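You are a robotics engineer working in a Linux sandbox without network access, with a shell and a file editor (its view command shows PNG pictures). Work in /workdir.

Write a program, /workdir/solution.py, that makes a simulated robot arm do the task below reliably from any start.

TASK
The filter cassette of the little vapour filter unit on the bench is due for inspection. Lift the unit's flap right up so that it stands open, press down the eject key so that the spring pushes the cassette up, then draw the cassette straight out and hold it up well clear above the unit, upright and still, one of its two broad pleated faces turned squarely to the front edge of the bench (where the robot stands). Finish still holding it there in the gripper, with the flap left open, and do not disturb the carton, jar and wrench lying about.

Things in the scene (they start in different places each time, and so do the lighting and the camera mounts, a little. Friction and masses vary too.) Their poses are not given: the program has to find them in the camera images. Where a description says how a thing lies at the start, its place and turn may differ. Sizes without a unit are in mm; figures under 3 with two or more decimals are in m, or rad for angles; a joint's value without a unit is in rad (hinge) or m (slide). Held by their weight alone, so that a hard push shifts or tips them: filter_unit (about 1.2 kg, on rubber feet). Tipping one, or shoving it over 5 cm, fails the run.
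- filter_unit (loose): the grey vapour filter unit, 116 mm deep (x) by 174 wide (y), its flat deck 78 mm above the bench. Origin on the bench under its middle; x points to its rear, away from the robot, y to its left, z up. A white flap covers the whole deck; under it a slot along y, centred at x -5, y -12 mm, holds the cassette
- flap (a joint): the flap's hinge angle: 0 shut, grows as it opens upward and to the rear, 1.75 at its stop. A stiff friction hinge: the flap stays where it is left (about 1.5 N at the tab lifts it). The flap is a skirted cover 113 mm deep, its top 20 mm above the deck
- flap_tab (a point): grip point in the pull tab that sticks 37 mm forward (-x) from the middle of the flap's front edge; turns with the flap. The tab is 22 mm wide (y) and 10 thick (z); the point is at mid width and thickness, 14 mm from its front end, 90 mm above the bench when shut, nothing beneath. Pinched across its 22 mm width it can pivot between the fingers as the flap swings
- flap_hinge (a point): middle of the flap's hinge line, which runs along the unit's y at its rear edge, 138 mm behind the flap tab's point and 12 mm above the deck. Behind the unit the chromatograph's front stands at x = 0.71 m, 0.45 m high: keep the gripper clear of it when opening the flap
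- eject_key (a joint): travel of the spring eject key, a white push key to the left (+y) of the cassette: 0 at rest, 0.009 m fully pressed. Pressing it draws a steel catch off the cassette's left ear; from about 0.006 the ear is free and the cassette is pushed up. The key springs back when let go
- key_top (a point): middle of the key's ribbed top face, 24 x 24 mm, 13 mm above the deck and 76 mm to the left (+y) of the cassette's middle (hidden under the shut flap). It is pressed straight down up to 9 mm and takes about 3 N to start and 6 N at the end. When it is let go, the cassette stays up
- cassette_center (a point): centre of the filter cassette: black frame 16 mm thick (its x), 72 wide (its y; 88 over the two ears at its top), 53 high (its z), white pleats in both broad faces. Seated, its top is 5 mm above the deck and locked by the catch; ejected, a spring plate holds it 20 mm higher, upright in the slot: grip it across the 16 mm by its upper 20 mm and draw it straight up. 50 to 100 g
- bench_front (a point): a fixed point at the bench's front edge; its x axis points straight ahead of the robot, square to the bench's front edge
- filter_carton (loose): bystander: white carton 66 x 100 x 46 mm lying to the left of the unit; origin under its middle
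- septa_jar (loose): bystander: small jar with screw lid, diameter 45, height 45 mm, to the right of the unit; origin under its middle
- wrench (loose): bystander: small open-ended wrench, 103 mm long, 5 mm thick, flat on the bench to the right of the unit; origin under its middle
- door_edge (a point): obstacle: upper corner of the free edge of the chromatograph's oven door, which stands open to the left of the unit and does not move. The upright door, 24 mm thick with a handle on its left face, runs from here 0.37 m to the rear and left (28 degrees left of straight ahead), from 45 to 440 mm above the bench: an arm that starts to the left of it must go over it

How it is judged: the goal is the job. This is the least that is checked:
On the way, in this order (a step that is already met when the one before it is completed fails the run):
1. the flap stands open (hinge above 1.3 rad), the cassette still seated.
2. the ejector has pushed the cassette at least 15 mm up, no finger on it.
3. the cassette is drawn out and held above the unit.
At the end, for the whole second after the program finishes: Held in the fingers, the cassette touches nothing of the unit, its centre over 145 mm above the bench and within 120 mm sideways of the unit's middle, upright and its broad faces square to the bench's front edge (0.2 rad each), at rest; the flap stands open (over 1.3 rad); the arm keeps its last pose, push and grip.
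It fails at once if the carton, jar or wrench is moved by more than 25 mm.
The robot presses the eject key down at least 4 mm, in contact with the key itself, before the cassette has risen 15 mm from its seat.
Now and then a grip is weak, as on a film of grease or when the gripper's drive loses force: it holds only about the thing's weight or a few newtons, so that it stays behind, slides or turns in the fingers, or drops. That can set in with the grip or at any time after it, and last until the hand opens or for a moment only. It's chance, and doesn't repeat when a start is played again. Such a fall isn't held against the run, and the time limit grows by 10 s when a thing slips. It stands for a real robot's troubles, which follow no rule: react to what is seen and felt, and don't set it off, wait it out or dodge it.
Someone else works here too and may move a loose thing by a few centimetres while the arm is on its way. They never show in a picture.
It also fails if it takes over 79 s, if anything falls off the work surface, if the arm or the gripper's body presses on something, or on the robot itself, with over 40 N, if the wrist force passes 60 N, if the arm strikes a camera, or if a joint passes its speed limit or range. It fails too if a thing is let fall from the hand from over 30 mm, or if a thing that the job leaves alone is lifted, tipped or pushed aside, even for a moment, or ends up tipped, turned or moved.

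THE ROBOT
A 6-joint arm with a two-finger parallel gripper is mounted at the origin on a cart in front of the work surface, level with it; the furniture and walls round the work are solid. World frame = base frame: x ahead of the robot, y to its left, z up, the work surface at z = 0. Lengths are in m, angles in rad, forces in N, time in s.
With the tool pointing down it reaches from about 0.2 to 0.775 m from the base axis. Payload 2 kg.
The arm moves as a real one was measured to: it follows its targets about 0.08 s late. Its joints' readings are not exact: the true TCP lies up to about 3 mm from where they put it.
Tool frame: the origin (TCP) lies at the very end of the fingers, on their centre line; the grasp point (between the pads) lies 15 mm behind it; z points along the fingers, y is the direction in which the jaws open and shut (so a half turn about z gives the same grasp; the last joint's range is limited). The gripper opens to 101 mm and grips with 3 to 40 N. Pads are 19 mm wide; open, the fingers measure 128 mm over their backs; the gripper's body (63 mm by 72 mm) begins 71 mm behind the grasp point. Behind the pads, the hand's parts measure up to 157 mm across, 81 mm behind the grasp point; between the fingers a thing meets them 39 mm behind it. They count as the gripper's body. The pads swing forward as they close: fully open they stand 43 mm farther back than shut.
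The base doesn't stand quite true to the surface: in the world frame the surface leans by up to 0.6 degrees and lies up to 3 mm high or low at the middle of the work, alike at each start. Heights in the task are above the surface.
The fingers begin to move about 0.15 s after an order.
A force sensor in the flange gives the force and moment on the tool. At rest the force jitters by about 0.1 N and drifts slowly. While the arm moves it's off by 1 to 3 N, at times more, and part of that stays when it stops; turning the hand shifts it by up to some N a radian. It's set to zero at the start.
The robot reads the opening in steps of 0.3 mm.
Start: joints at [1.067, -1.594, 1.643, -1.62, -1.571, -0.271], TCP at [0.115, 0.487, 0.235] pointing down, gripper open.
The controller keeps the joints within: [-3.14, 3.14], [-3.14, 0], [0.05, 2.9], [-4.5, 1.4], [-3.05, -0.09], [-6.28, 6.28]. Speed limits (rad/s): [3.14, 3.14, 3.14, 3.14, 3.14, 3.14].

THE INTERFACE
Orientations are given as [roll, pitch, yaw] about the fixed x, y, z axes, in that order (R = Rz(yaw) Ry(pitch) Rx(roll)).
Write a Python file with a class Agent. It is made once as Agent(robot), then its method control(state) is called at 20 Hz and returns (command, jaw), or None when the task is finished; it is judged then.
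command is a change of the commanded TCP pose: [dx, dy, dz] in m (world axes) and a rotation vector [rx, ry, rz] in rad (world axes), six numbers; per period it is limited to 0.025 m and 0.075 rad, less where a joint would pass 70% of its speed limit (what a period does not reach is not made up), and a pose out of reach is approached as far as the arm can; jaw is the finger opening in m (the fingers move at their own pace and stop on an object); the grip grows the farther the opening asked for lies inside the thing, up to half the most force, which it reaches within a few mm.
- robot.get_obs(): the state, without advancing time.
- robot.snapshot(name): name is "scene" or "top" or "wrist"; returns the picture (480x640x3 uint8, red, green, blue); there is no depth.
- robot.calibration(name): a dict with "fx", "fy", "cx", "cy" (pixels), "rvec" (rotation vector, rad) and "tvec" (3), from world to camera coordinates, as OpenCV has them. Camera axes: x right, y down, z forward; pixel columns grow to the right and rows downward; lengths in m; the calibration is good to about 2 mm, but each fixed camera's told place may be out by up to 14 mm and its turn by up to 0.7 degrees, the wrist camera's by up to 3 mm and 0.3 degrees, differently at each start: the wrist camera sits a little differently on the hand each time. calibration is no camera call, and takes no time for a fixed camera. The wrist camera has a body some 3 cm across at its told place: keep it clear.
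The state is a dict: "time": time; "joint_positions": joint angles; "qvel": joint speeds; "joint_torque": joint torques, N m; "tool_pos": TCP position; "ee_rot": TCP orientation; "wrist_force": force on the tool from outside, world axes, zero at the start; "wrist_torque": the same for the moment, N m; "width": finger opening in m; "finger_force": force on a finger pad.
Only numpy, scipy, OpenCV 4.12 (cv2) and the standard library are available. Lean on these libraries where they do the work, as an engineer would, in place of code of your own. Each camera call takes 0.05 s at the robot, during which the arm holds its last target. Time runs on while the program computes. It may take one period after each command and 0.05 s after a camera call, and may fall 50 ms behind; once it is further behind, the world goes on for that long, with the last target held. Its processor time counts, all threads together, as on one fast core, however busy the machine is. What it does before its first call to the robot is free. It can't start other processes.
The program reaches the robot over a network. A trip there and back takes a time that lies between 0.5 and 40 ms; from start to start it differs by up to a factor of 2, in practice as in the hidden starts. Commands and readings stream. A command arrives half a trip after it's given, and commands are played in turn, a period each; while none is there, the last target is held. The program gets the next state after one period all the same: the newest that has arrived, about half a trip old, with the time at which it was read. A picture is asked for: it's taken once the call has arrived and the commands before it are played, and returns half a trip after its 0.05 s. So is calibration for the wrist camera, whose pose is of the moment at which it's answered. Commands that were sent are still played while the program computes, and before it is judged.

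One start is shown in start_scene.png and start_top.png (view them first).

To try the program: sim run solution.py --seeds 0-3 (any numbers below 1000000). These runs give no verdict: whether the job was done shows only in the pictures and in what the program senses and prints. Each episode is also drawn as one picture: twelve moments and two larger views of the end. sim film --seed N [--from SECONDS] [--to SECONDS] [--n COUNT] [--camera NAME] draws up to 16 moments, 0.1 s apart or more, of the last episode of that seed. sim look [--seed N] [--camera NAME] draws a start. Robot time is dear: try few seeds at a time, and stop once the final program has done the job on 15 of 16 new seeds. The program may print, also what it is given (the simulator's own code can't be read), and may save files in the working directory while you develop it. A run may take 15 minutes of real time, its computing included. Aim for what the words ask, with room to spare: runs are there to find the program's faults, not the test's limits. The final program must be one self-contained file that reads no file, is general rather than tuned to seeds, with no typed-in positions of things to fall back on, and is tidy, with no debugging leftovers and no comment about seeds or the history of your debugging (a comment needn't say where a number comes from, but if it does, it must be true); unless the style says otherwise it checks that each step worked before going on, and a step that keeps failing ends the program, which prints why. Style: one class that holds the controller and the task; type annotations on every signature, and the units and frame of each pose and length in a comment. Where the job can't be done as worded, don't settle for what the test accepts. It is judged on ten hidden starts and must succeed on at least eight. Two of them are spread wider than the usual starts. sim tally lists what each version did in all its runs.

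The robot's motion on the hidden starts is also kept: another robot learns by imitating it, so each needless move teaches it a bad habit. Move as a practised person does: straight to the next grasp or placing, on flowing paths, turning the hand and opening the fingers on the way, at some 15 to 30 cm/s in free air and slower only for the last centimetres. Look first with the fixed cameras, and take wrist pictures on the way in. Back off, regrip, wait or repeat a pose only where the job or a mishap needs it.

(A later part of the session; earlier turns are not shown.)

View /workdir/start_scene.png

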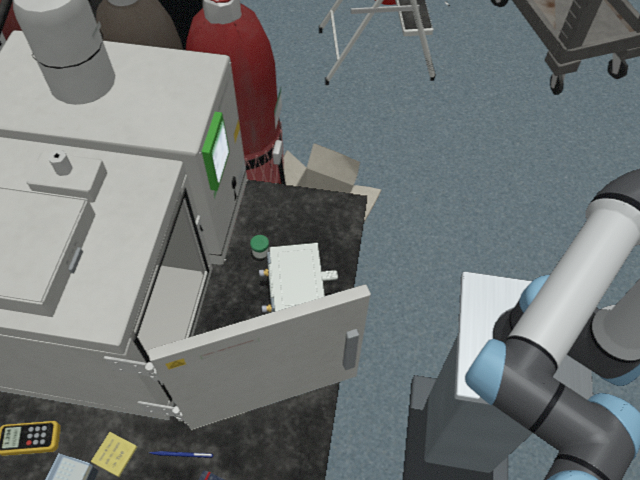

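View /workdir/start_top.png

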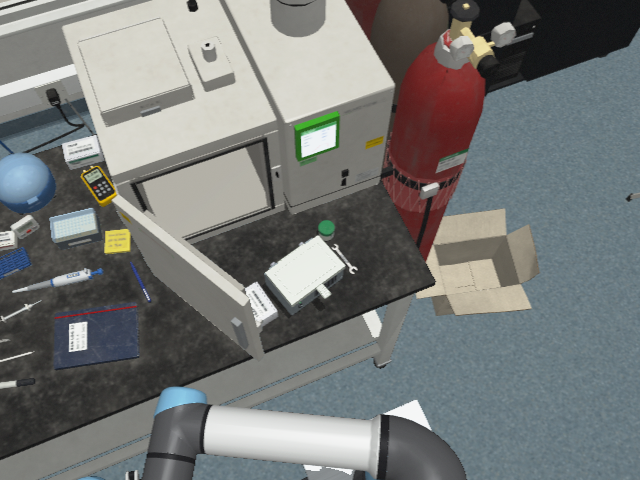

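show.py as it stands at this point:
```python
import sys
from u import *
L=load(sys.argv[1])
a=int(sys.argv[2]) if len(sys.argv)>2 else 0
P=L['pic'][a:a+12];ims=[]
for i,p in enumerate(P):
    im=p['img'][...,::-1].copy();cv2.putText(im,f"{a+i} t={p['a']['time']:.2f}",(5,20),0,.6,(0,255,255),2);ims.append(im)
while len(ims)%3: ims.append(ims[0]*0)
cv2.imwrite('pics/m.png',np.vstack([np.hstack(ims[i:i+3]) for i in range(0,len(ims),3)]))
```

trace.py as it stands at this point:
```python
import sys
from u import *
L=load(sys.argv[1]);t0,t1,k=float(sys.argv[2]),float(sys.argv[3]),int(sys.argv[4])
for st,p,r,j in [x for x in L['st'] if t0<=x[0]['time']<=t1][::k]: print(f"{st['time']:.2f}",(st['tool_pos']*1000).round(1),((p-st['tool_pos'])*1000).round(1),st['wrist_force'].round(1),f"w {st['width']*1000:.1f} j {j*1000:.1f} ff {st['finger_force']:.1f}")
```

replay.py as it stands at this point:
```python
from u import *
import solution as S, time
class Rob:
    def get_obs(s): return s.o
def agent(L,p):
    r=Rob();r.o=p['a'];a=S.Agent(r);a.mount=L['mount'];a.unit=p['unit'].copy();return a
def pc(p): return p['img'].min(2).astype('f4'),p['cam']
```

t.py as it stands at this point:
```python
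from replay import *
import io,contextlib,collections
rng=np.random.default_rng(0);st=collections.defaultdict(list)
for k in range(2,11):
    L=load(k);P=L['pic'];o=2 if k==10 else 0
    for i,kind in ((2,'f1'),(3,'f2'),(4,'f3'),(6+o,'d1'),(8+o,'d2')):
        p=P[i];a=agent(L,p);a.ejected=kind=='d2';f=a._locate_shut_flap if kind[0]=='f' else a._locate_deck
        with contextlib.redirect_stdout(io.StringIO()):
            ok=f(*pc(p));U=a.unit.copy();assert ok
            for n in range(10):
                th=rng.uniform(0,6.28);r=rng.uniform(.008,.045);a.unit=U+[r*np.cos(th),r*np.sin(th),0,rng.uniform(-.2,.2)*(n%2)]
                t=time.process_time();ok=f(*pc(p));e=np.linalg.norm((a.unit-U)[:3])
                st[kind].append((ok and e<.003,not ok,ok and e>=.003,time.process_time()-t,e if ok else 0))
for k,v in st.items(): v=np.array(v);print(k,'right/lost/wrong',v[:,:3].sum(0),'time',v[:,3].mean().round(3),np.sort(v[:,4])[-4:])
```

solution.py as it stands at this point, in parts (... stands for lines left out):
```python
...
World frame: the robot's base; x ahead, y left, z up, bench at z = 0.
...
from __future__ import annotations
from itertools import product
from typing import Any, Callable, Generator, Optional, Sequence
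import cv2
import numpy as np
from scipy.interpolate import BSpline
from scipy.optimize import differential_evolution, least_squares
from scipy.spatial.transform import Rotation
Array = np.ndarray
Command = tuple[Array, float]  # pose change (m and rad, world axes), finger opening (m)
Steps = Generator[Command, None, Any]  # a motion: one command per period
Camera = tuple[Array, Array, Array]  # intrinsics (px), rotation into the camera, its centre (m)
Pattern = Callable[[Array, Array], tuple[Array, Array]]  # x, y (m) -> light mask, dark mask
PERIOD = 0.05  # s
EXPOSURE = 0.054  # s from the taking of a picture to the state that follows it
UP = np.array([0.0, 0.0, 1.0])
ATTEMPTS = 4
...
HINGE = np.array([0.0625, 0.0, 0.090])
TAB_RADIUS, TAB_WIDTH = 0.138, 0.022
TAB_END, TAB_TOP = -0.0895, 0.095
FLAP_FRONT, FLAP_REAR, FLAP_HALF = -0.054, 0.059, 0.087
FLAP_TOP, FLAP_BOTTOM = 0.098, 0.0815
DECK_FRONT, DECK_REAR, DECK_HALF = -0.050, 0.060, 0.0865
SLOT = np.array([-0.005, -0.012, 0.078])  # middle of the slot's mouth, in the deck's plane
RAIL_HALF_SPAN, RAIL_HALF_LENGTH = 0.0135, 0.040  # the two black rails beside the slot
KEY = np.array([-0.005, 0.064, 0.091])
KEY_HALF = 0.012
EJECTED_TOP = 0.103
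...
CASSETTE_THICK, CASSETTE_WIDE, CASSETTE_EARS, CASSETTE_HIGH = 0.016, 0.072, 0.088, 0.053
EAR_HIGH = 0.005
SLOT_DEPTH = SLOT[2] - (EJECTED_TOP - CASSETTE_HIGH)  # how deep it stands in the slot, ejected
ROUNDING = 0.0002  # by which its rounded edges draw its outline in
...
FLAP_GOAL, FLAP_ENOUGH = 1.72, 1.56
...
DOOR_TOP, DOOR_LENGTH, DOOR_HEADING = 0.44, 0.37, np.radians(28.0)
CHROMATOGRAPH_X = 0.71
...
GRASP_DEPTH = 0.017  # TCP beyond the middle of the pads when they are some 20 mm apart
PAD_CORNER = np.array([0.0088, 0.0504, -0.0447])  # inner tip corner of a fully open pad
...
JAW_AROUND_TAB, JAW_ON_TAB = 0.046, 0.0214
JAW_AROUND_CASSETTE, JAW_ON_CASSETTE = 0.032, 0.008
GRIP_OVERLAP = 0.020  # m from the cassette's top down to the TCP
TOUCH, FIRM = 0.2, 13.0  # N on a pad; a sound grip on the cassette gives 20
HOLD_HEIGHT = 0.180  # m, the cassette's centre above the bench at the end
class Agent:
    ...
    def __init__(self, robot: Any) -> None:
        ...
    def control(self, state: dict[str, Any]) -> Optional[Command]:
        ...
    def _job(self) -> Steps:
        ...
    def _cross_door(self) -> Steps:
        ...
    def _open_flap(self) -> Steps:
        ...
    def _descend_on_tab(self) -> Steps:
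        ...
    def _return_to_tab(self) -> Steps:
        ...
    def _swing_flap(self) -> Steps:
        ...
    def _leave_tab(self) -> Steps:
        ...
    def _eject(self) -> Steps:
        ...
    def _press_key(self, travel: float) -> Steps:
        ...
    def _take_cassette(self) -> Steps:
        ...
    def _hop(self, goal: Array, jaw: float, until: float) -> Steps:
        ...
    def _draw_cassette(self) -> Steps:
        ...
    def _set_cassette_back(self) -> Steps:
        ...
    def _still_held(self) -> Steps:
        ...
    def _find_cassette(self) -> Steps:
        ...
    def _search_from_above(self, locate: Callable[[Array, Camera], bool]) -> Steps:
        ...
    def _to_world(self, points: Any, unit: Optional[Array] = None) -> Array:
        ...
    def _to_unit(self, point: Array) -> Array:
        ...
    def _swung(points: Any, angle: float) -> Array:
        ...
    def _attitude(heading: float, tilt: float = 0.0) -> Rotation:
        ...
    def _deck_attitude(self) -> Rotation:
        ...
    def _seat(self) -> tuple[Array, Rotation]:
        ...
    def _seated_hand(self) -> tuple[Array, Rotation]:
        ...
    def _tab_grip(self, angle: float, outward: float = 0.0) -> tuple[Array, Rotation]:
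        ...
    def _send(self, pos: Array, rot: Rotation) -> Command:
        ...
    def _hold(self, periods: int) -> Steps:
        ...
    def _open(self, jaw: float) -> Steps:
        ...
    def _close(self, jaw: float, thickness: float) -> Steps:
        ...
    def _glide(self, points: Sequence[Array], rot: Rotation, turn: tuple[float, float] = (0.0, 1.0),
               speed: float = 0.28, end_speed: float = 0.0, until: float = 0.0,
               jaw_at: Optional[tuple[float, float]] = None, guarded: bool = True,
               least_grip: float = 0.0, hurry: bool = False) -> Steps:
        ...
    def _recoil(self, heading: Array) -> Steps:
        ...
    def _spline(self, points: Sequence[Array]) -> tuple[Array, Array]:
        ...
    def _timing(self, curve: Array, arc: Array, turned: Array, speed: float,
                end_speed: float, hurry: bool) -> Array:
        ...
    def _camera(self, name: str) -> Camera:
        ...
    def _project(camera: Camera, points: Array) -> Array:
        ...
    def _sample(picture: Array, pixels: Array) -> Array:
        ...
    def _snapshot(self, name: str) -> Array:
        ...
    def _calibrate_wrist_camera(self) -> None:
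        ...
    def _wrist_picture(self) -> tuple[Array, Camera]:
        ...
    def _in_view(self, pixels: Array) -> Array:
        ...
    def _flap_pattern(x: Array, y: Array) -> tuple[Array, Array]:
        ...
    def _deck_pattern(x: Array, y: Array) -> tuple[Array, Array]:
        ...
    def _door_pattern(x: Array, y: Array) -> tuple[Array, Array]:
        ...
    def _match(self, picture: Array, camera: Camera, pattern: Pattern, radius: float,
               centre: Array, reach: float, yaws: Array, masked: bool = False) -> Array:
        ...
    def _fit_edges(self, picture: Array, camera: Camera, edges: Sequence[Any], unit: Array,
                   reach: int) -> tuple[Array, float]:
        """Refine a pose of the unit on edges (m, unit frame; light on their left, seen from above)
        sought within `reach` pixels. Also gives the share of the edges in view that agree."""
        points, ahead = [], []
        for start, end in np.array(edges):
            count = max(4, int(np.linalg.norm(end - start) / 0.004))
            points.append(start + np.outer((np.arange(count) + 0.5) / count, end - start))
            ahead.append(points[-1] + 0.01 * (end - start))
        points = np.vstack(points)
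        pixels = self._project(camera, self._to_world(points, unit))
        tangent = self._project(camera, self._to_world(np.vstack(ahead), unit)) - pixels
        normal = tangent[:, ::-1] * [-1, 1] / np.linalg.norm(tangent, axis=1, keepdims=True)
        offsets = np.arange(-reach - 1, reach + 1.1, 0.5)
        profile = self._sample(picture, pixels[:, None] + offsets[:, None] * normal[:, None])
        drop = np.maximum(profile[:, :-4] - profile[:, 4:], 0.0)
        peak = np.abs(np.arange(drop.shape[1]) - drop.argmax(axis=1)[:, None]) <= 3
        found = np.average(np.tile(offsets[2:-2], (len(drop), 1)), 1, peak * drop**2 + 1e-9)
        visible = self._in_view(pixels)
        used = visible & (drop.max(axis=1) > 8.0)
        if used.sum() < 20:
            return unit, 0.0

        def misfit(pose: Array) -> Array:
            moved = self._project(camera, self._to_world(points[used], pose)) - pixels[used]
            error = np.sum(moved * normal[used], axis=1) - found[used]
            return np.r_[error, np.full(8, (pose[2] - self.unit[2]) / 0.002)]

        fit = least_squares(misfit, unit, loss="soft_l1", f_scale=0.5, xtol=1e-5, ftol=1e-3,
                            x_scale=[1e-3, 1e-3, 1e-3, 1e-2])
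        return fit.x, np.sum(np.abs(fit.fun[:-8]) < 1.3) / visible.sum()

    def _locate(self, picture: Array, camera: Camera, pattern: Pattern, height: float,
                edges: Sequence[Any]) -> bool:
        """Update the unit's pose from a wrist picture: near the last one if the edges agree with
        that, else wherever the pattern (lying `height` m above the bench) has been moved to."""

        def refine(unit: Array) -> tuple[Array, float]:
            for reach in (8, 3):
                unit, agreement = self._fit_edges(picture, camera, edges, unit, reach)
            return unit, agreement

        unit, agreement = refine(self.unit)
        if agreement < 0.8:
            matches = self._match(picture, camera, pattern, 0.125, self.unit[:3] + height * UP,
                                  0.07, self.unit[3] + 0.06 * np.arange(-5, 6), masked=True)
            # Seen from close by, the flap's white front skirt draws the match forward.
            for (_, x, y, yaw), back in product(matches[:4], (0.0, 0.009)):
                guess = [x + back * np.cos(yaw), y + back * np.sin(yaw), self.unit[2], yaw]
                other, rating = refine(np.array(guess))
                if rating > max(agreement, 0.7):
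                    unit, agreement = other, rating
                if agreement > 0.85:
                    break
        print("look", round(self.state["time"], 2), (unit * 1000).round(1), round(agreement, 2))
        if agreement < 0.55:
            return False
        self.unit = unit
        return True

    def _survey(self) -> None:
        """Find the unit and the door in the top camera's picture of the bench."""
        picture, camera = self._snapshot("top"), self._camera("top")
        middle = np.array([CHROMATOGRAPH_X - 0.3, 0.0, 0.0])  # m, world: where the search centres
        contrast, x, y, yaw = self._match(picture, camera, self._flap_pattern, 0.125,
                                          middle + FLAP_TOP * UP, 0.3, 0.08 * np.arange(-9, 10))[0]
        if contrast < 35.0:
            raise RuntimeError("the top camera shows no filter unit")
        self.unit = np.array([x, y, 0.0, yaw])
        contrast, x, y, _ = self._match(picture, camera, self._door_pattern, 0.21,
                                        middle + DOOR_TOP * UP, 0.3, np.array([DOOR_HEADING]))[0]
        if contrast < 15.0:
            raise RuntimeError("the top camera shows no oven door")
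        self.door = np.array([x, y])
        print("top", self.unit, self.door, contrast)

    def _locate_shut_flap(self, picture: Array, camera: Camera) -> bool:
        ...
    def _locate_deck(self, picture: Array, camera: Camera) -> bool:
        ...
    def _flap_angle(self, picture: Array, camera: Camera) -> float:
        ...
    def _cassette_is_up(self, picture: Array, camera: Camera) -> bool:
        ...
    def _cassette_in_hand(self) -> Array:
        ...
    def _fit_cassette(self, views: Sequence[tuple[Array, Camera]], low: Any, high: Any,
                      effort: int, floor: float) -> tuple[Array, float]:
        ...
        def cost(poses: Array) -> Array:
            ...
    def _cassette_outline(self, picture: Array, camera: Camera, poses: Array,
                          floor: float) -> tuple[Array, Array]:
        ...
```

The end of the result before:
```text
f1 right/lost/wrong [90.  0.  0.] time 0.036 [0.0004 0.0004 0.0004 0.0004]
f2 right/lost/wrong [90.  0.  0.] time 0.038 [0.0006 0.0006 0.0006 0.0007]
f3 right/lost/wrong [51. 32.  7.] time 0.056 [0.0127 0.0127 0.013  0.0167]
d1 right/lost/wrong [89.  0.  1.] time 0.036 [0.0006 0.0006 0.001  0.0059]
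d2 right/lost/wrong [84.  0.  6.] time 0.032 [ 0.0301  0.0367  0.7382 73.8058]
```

```bash
cd /workdir; python3 - <<'E'
s=open('solution.py').read()
def rep(a,b):
    global s
    assert s.count(a)==1,(s.count(a),a);s=s.replace(a,b)
rep('''            return np.r_[error, np.full(8, (pose[2] - self.unit[2]) / 0.002)]
''','''            # Weak ties hold what the edges leave open; the height is well known beforehand.
            return np.r_[error, (pose - unit) / [0.005, 0.005, np.inf, 0.1],
                         np.full(8, (pose[2] - self.unit[2]) / 0.002)]
''')
rep("fit.fun[:-8]","fit.fun[:used.sum()]")
rep('''        if used.sum() < 20:''','''        if used.sum() < 30:''')
a=s.index("        unit, agreement = refine(self.unit)");b=s.index("    def _survey(")
s=s[:a]+'''        unit, agreement = refine(self.unit)
        if agreement < 0.85:
            matches = self._match(picture, camera, pattern, 0.125, self.unit[:3] + height * UP,
                                  0.07, self.unit[3] + 0.06 * np.arange(-5, 6), masked=True)
            # From close by, the flap's front skirt is easily taken for its top: try further back.
            for (x, y, yaw), back in product([*matches[:3, 1:], unit[[0, 1, 3]]], (0.0, 0.01)):
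                guess = [x + back * np.cos(yaw), y + back * np.sin(yaw), self.unit[2], yaw]
                other, rating = refine(np.array(guess))
                if rating > agreement:
                    unit, agreement = other, rating
                if agreement > 0.85:
                    break
        print("look", round(self.state["time"], 2), (unit * 1000).round(1), round(agreement, 2))
        moved = np.linalg.norm(unit[:2] - self.unit[:2]) > 0.004
        if agreement < (0.75 if moved else 0.6):
            return False
        self.unit = unit
        return True

'''+s[b:]
open('solution.py','w').write(s)
s=open('t.py').read()
s=s.replace("with contextlib.redirect_stdout(io.StringIO()):","buf=io.StringIO()\n        with contextlib.redirect_stdout(buf):").replace("e if ok else 0))","e if ok else 0))\n                if ok and e>.003: print(k,kind,(U*1000).round(1),buf.getvalue().splitlines()[-1],file=__import__('sys').stderr)")
open('t.py','w').write(s)
E
python3 t.py
```

```text
f1 right/lost/wrong [90.  0.  0.] time 0.038 [0.0004 0.0004 0.0004 0.0004]
f2 right/lost/wrong [90.  0.  0.] time 0.039 [0.0006 0.0006 0.0006 0.0007]
f3 right/lost/wrong [53. 35.  2.] time 0.057 [0.0005 0.0013 0.0071 0.0127]
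d1 right/lost/wrong [90.  0.  0.] time 0.036 [0.0006 0.0006 0.0006 0.0006]
d2 right/lost/wrong [89.  0.  1.] time 0.033 [0.0027 0.0027 0.0027 0.0301]
2 f3 [550.5 -18.1   0.2 288.2] look 4.24 [548.2 -11.5   0.6 289.6] 0.77
2 d2 [549.5 -17.6   0.4 286.4] look 11.33 [540.9  11.3   0.1 287.8] 0.85
6 f3 [ 500.8 -125.    -0.5  -78.4] look 4.46 [ 513.4 -126.    -0.8  -78.1] 0.65
```

```bash
cd /workdir; sed -i 's/(0.75 if moved else 0.6)/(0.78 if moved else 0.68)/' solution.py
mk(){ (cat solution.py wrap.py; echo "FAULTS=$2"; cat fault.py) > $1; }
mk f1.py "[('shift',3,[.0,-.035,0,.15]),('cas',.125,.0185,3)]"
mk f2.py "[('cas',.165,.0185,3)]"
sim run f1.py --seeds 11; sim run f2.py --seeds 10
```

```text
seed 11: ran (21.51 s, 1.48 s of it while the program computed)
  peaks (forces smoothed over 0.04 s; joint_speed as a share of its limit): {'wrist_N': 5.78, 'joint_speed': 0.44}
  printed:
    log 12
    top [ 0.522 -0.08   0.    -0.32 ] [0.362 0.16 ] 91.60816955566406
    mount [ 2.5 -0.6 -1.5] [ 0.   0.1 -0.  -0.1]
    look 3.48 [ 541.4  -83.6   -1.9 -306.2] 0.99
    look 3.99 [ 541.4  -84.    -2.1 -303.9] 1.0
    ** shift ('shift', 3, [0.0, -0.035, 0, 0.15])
    look 4.31 [ 541.1  -84.4   -1.6 -308. ] 0.92
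    give [0.0006 0.0013]
    flap 1.7 [22.4 10.8]
    look 9.29 [ 542.3  -83.8   -0.6 -291.3] 0.89
    key 2.004930911692515 True
    ear 43.4375 79.453125 151.64453
    look 11.43 [ 540.7  -86.8   -0.1 -306.8] 0.91
    cassette [-3.5  0.  -3.5  0.  12.8  0. ] 0.84
    ** fault ('cas', 0.125, 0.0185, 3) 12.89
    The cassette slipped: it needs a new grip
    look 15.66 [ 541.7  -83.6    0.3 -307.5] 0.86
    cassette [  2.9  -2.    1.9 -46.9 -43.3 -27. ] 0.32
    cassette [   7.    -2.7  -13.7  -60.8 -530.8   14.6] 0.88
    cassette [-1.2  0.  -2.9  0.   4.2  0. ] 0.65
    cassette [-1.2  0.  -2.9  0.   5.6  0. ] 0.65
    cassette [-1.3  0.  -1.9  0.   6.1  0. ] 0.6
    cassette [ -2.9   0.   -5.6   0.  -97.9   0. ] 0.59
    Done at 20.0 s
seed 11 drawn, picture: /workdir/pics/film_17_11.png
1 run
seed 10: ran (20.93 s, 1.31 s of it while the program computed)
  peaks (forces smoothed over 0.04 s; joint_speed as a share of its limit): {'wrist_N': 8.24, 'joint_speed': 0.46}
  printed:
    log 13
    top [ 0.506 -0.008  0.    -0.24 ] [0.37 0.16] 67.78781127929688
    mount [ 1.5  2.2 -1.4] [-0.  -0.4  0.   0.4]
    look 3.23 [ 511.8  -16.2   -0.1 -228.4] 1.0
    look 3.73 [ 512.   -15.6    0.3 -225.2] 1.0
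    look 4.04 [ 512.2  -15.3    0.3 -222.7] 0.95
    give [0.0001 0.0015]
    flap 1.68 [29.3 12.9]
    look 8.96 [ 511.7  -14.4    1.1 -230.2] 0.98
    key -0.20122670527789044 True
    ear 50.53125 64.96875 178.125
    look 11.22 [ 512.3  -13.1    0.6 -229.9] 0.9
    cassette [ 0.5  0.  -2.2  0.   4.9  0. ] 0.86
    ** fault ('cas', 0.165, 0.0185, 3) 12.94
    The cassette slipped: it needs a new grip
    look 15.55 [ 512.8  -10.6    1.2 -222.5] 0.83
    cassette [  1.3  -1.9  -3.  -48.4  38.7 -11.8] 0.23
    cassette [   2.7   -0.3  -27.5   -9.3    7.7 -199.1] 0.88
    cassette [-0.4  0.  -1.2  0.   7.5  0. ] 0.87
    cassette [-0.3  0.  -1.2  0.   6.4  0. ] 0.83
    Done at 19.6 s
seed 10 drawn, picture: /workdir/pics/film_18_10.png
1 run
```

```bash
cd /workdir; python3 show.py 12 6; cp pics/m.png pics/m2.png;  python3 show.py 13 9; python3 trace.py 12 12.8 21 3
```

View /workdir/pics/m2.png

View /workdir/pics/m.png

```text
12.84 [532.3 -96.7 107.3] [ 0.  -0.  13.5] [ 0.6  3.7 -1.5] w 15.3 j 8.0 ff 19.8
13.05 [532.1 -96.6 123.5] [ 0.2 -0.1 19.3] [ 1.   2.9 -2.6] w 15.3 j 8.0 ff 19.8
13.20 [532.4 -96.7 144.8] [-0.1  0.   5.5] [0.2 2.9 1.6] w 18.5 j 8.0 ff 0.0
13.35 [532.5 -96.7 150.4] [-0.1  0.1 -0.1] [ 0.4  3.2 -0.4] w 8.8 j 32.0 ff 0.0
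13.50 [532.3 -96.7 150.3] [-0.  0. -0.] [ 0.7  3.1 -0. ] w 8.0 j 32.0 ff 0.0
13.65 [532.3 -96.7 150.3] [-0.   0.   0.9] [ 0.7  3.5 -0.2] w 24.7 j 32.0 ff 0.0
13.80 [532.2 -96.5 152.3] [ 0.7  1.6 11.8] [ 0.1  3.6 -0.7] w 32.1 j 32.0 ff 0.0
13.95 [533.2 -93.6 166.6] [ 4.4 13.5 18.5] [ 0.7  2.2 -0.9] w 32.1 j 32.0 ff 0.0
14.10 [538.7 -77.4 186.4] [ 5.9 19.5  8.2] [-1.1  3.2  1.1] w 32.1 j 32.0 ff 0.0
14.25 [545.3 -56.3 195. ] [ 4.1 13.5  2.1] [0.8 3.5 0.5] w 32.1 j 32.0 ff 0.0
14.40 [549.8 -41.6 197.2] [2.7 8.7 0.6] [0.5 2.9 0.7] w 32.1 j 32.0 ff 0.0
14.55 [552.8 -32.2 197.8] [1.7 5.5 0.1] [0.6 2.1 0.4] w 32.1 j 32.0 ff 0.0
14.70 [554.6 -26.4 197.9] [ 0.3  1.1 -0.9] [0.7 3.7 1.2] w 32.1 j 32.0 ff 0.0
14.91 [554.7 -25.7 196. ] [-5.7 -7.  -7.1] [1.  4.2 0.8] w 32.1 j 32.0 ff 0.0
15.06 [547.1 -34.9 188.2] [-12.8 -16.2  -3.8] [0.9 4.3 0.5] w 32.1 j 32.0 ff 0.0
15.21 [533.1 -52.6 184.2] [ -9.3 -11.7  -0.9] [-0.5  3.3 -0.5] w 32.1 j 32.0 ff 0.0
15.36 [523.  -65.2 183.3] [-6.  -7.4 -0.3] [0.4 3.6 0.4] w 32.1 j 32.0 ff 0.0
15.51 [516.6 -73.3 183. ] [-3.8 -4.7 -0.1] [ 0.3  3.  -0.1] w 32.1 j 32.0 ff 0.0
15.66 [512.5 -78.4 182.9] [-0.8 -1.9 -0.6] [1.5 3.3 0.7] w 32.1 j 40.0 ff 0.0
16.99 [512.1 -81.  181.6] [ 2.6 -8.2 -8.2] [1.3 5.3 0.5] w 32.1 j 40.0 ff 0.0
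17.14 [515.3 -89.6 171.5] [  4.  -11.  -13.1] [1.2 2.8 1.1] w 40.0 j 40.0 ff 0.0
17.29 [ 519.7 -101.1  156.1] [  4.6  -6.9 -15.1] [-0.1  1.3  2. ] w 40.0 j 40.0 ff 0.0
17.44 [ 524.6 -108.8  137.9] [  4.6  -0.6 -16.5] [-0.8 -1.3  1.1] w 40.0 j 40.0 ff 0.0
17.59 [ 529.3 -109.4  119.7] [  2.7   2.9 -10.8] [0.6 1.1 1. ] w 40.0 j 40.0 ff 0.0
17.74 [ 532.1 -106.2  108. ] [ 1.5  2.8 -6.8] [0.1 0.7 1.1] w 40.0 j 40.0 ff 0.0
17.89 [ 533.7 -103.1  100.6] [ 0.8  1.8 -3.6] [-0.4  0.6  1.3] w 40.0 j 40.0 ff 0.0
18.04 [ 534.3 -101.3   97.1] [ 0.1  0.  -0.1] [0.4 0.7 0.3] w 40.0 j 8.0 ff 0.0
18.19 [ 534.5 -101.2   97. ] [ 0. -0.  0.] [0.3 0.9 0.3] w 36.1 j 8.0 ff 0.0
18.34 [ 534.5 -101.2   97. ] [-0. -0.  0.] [0.7 0.2 1.3] w 17.0 j 8.0 ff 1.7
18.49 [ 534.1 -101.1   97.3] [ 0.3 -0.1  7.5] [-1.7  1.2 -1.4] w 15.6 j 8.0 ff 18.4
18.64 [ 534.3 -101.1  106.4] [ 0.2 -0.1 13.4] [-0.7  1.  -1.2] w 15.6 j 8.0 ff 17.4
18.79 [ 534.4 -101.2  121.4] [ 0.   0.  13.5] [ 0.   1.5 -1. ] w 15.6 j 8.0 ff 17.3
19.18 [ 534.1 -101.1  137.4] [ 0.4 -0.1 13. ] [-0.3 -0.  -1.6] w 15.6 j 8.0 ff 17.3
19.32 [ 534.  -101.7  151.1] [ 0.4  0.5 12.2] [ 0.4  2.  -0.2] w 15.6 j 8.0 ff 17.3
19.48 [ 534.2 -101.2  164.2] [ 0.2  0.  10.9] [ 0.2  1.9 -1.2] w 15.6 j 8.0 ff 17.3
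19.62 [ 534.4 -101.   175.8] [ 0.  -0.3  7.1] [ 0.2  2.8 -0.5] w 15.6 j 8.0 ff 17.3
19.77 [ 534.5 -100.7  183.5] [-0.1 -0.6  3.3] [ 1.   3.6 -1.2] w 15.6 j 8.0 ff 17.3
19.93 [ 534.5 -101.   186.7] [-0.1 -0.2  0.1] [ 0.3  2.8 -0.7] w 15.6 j 8.0 ff 17.3
```

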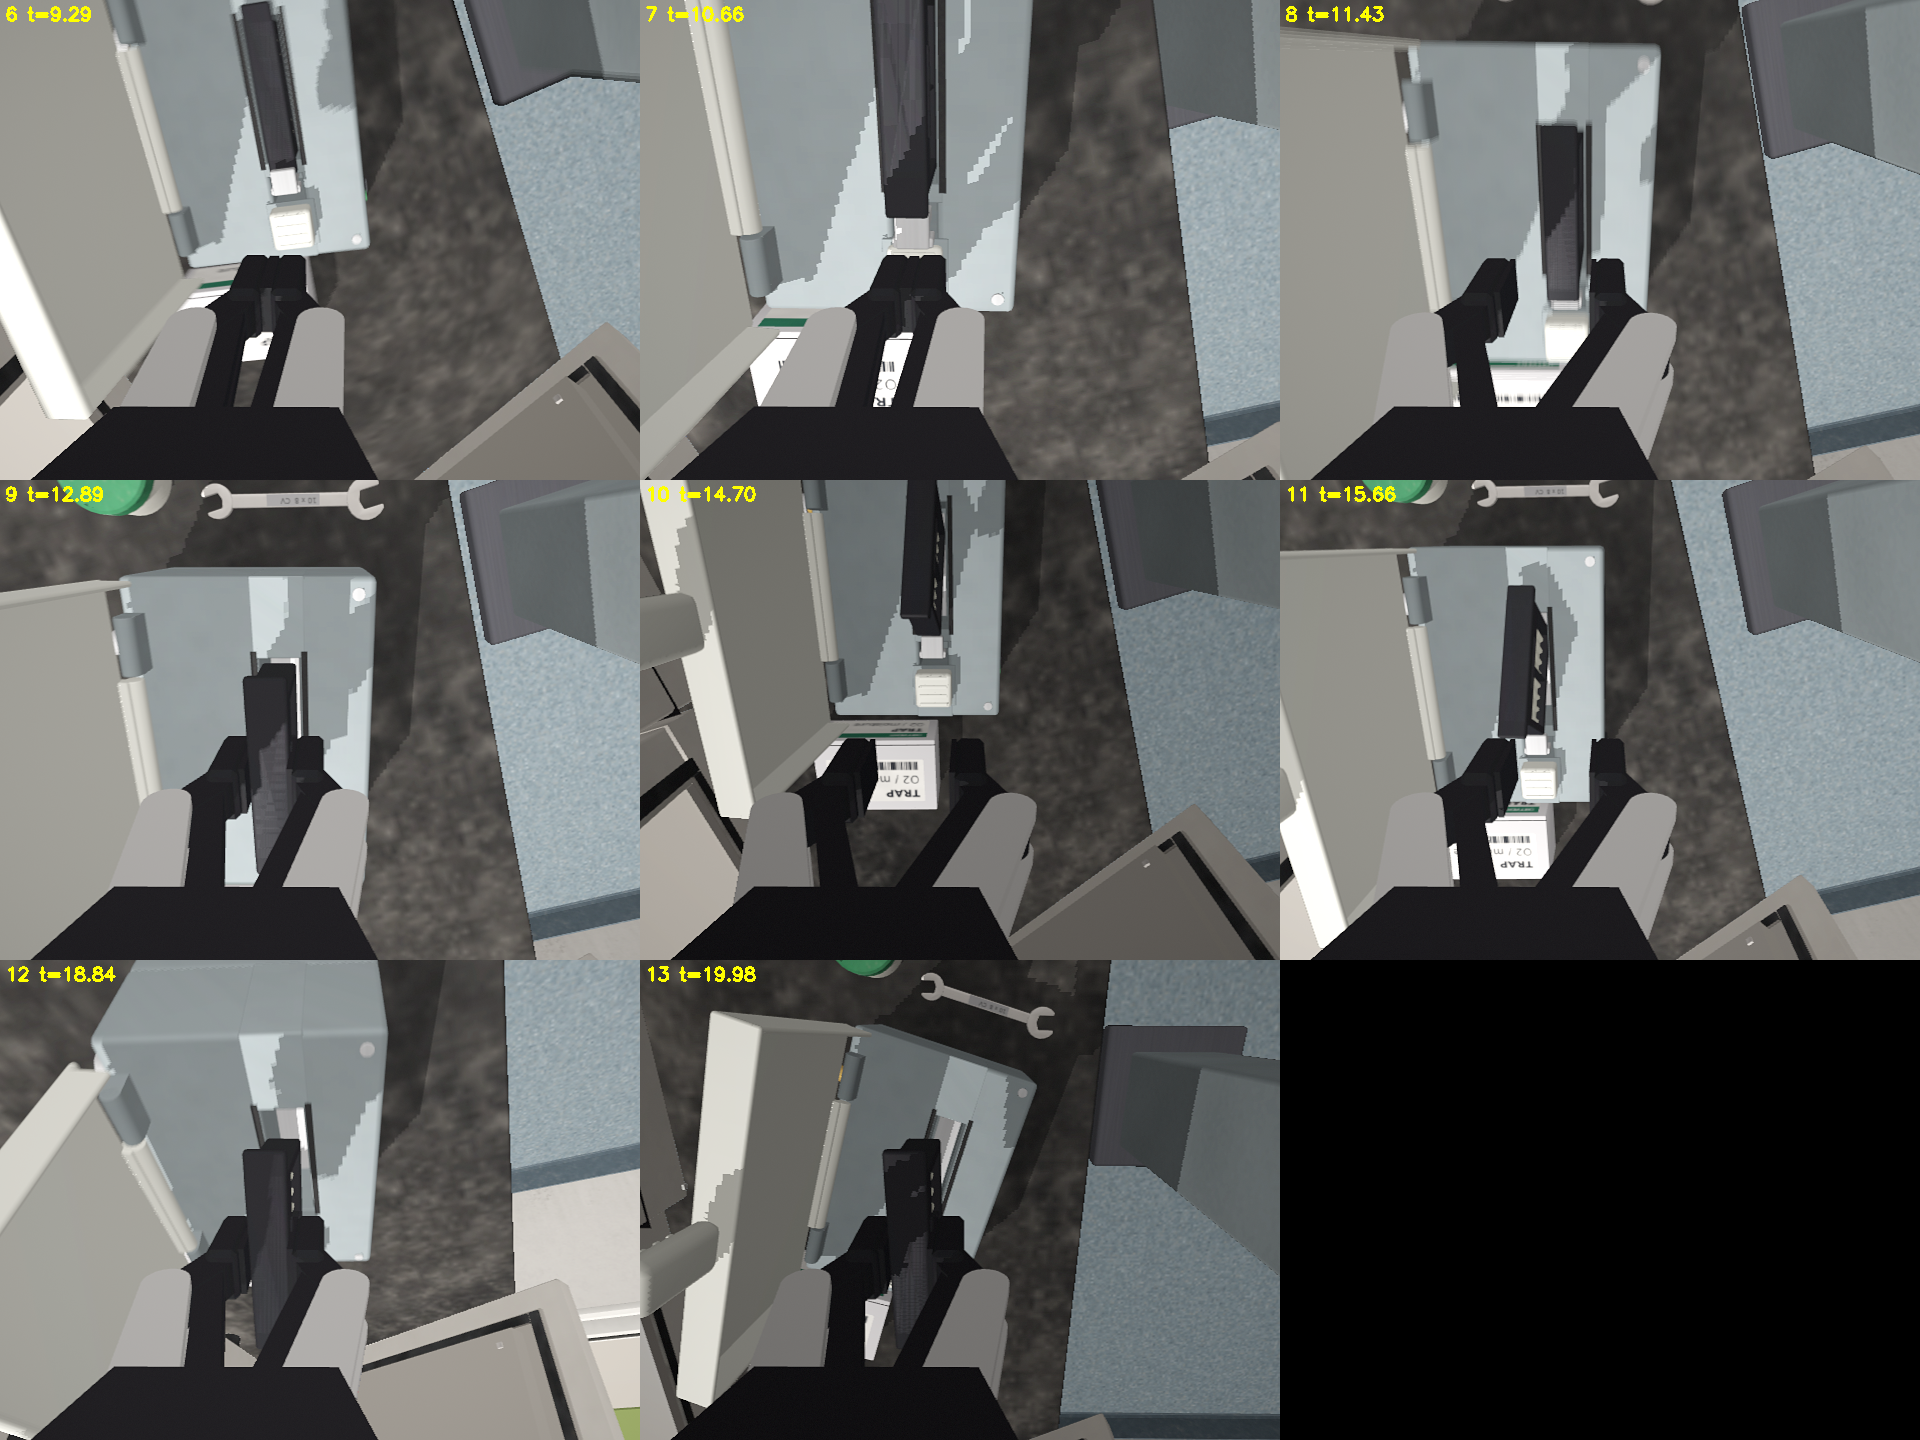

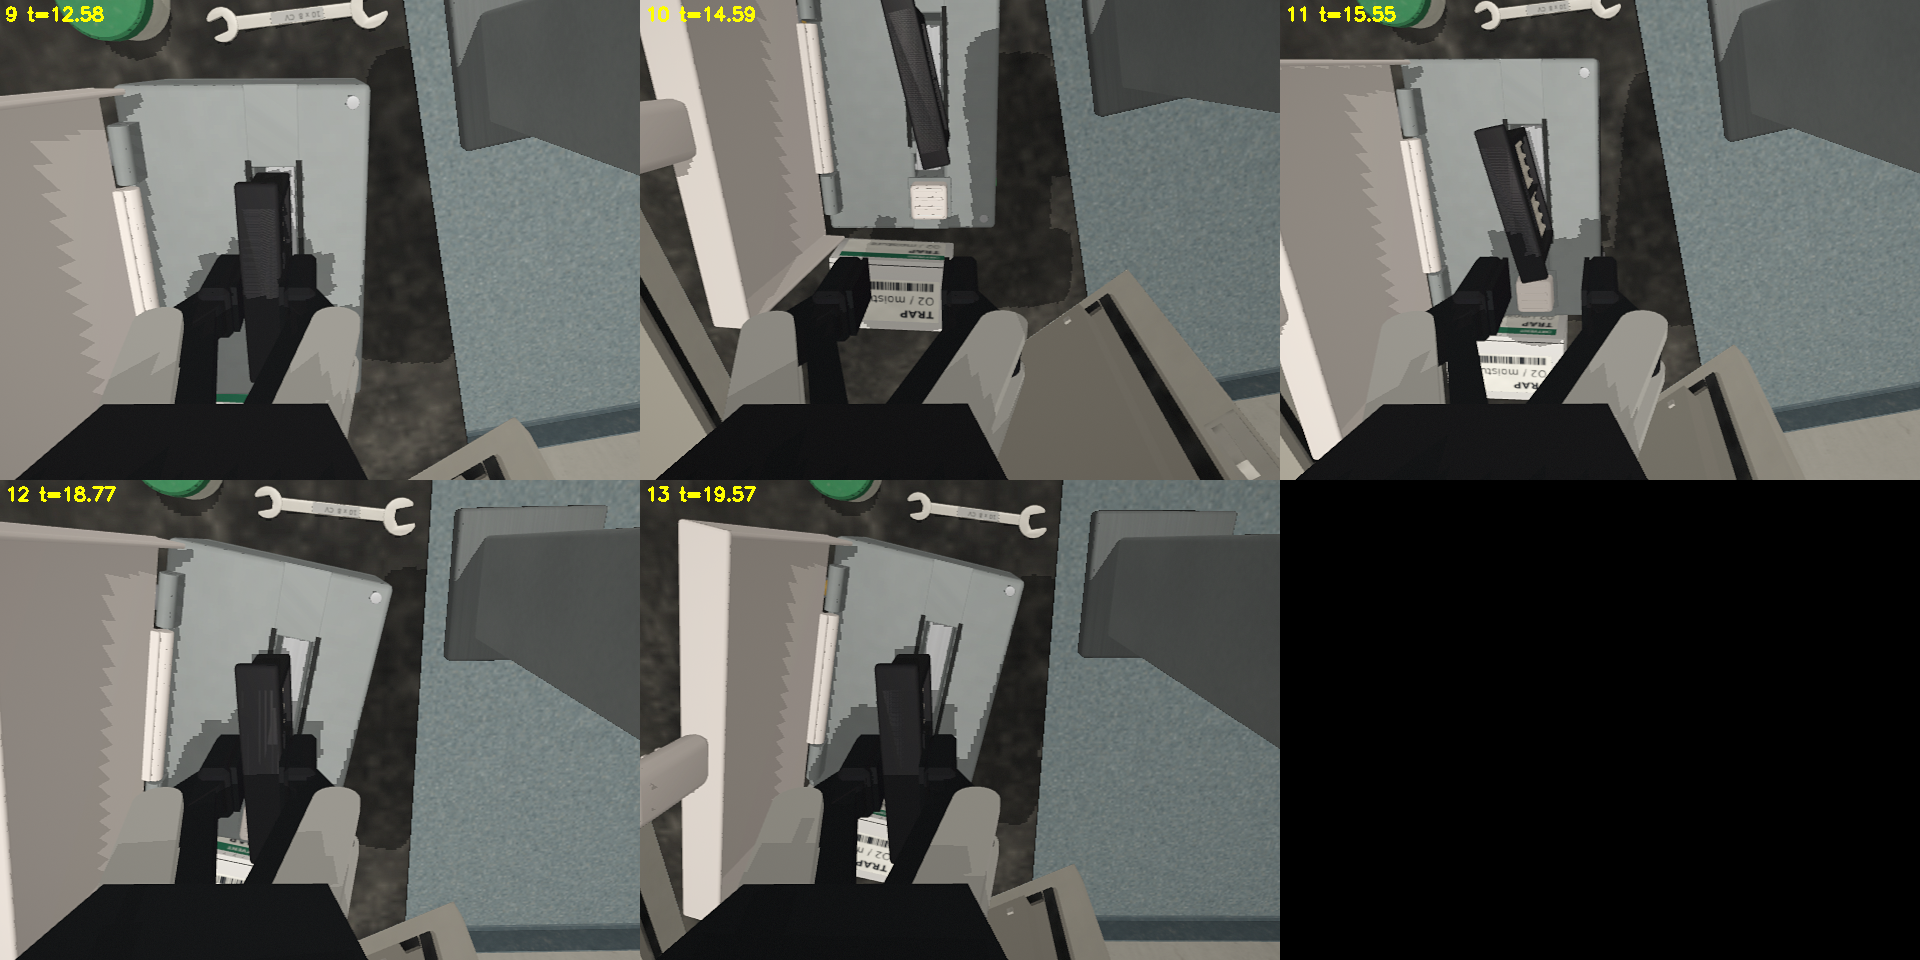

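```bash
cd /workdir; cat > t.py <<'E'
from replay import *
regs,c=pickle.load(open('d/regs.pkl','rb'))
def mk(c):
    Rc=R.from_rotvec(c['rvec']).as_matrix();return (np.array([[c['fx'],0,c['cx']],[0,c['fy'],c['cy']],[0,0,1]]),Rc,-Rc.T@c['tvec'])
data=[(im,mk(c)) for im in regs]
real=[]
for k in range(2,13):
    L=load(k);real.append((L['pic'][0]['img'],mk(L['cal']['top'])))
a=agent(L,L['pic'][0])
def p0(x,y): return a._door_pattern(x,y)
def p1(x,y):
    top=(x>0)&(x<.2)&(abs(y)<.012)
    return top,(x>-.07)&(x<.2)&(y>-.028)&(y<.012)&~top
def p2(x,y):
    top=(x>0)&(x<.15)&(abs(y)<.012)
    return top,(x>-.07)&(x<.15)&(y>-.028)&(y<np.where(x>0,.028,0))&~top
def p3(x,y):
    top=(x>0)&(x<.2)&(abs(y)<.012)
    return top,(x>-.09)&(x<.2)&(y>-.024)&(y<np.where(x>0,.024,0.012))&~top
for p in (p0,p1,p2,p3):
  for D in (data,real):
    o=np.array([a._match(im.min(2).astype('f4'),cam,p,.21,np.array([.41,0,.44]),.3,[S.DOOR_HEADING])[0] for im,cam in D])
    print(p.__name__,o[:,0].min().round(),np.sort(o[:,1])[[0,1,2,5,-2,-1]],np.sort(o[:,2])[[0,1,2,5,-2,-1]])
st=load(8)['st'];t=np.array([s[0]['time'] for s in st]);P=np.array([s[0]['tool_pos'] for s in st]);v=np.linalg.norm(np.diff(P,axis=0),axis=1)/np.diff(t)
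im=np.full((420,1500,3),255,'u1')
for y,col,sc in ((v,(0,0,255),1000),(P[1:,2],(255,0,0),700),(np.array([s[0]['width'] for s in st[1:]]),(0,150,0),2000)):
    cv2.polylines(im,[np.c_[t[1:]*100,400-y*sc].astype('i4')],False,col,1,cv2.LINE_AA)
for k in range(15):cv2.putText(im,str(k),(k*100,415),0,.4,(0,0,0))
for k in (1,2,3):cv2.line(im,(0,400-k*100),(1500,400-k*100),(200,200,200))
cv2.imwrite('pics/m.png',im)
E
python3 t.py
```

View /workdir/pics/m.png

```text
p0 47.0 [0.322 0.338 0.346 0.37  0.398 0.398] [0.12  0.132 0.132 0.148 0.168 0.172]
p0 68.0 [0.314 0.338 0.362 0.374 0.394 0.394] [0.116 0.152 0.156 0.16  0.164 0.164]
p1 73.0 [0.334 0.342 0.35  0.366 0.398 0.414] [0.116 0.12  0.128 0.14  0.168 0.176]
p1 83.0 [0.318 0.342 0.362 0.374 0.394 0.398] [0.112 0.144 0.152 0.156 0.16  0.16 ]
p2 57.0 [0.33  0.342 0.35  0.37  0.414 0.426] [0.124 0.132 0.136 0.148 0.172 0.188]
p2 73.0 [0.346 0.366 0.366 0.382 0.394 0.446] [0.152 0.16  0.16  0.164 0.164 0.184]
p3 67.0 [0.33  0.342 0.35  0.37  0.394 0.398] [0.124 0.124 0.136 0.148 0.168 0.172]
p3 81.0 [0.322 0.346 0.362 0.378 0.394 0.394] [0.12  0.152 0.16  0.16  0.164 0.164]
```

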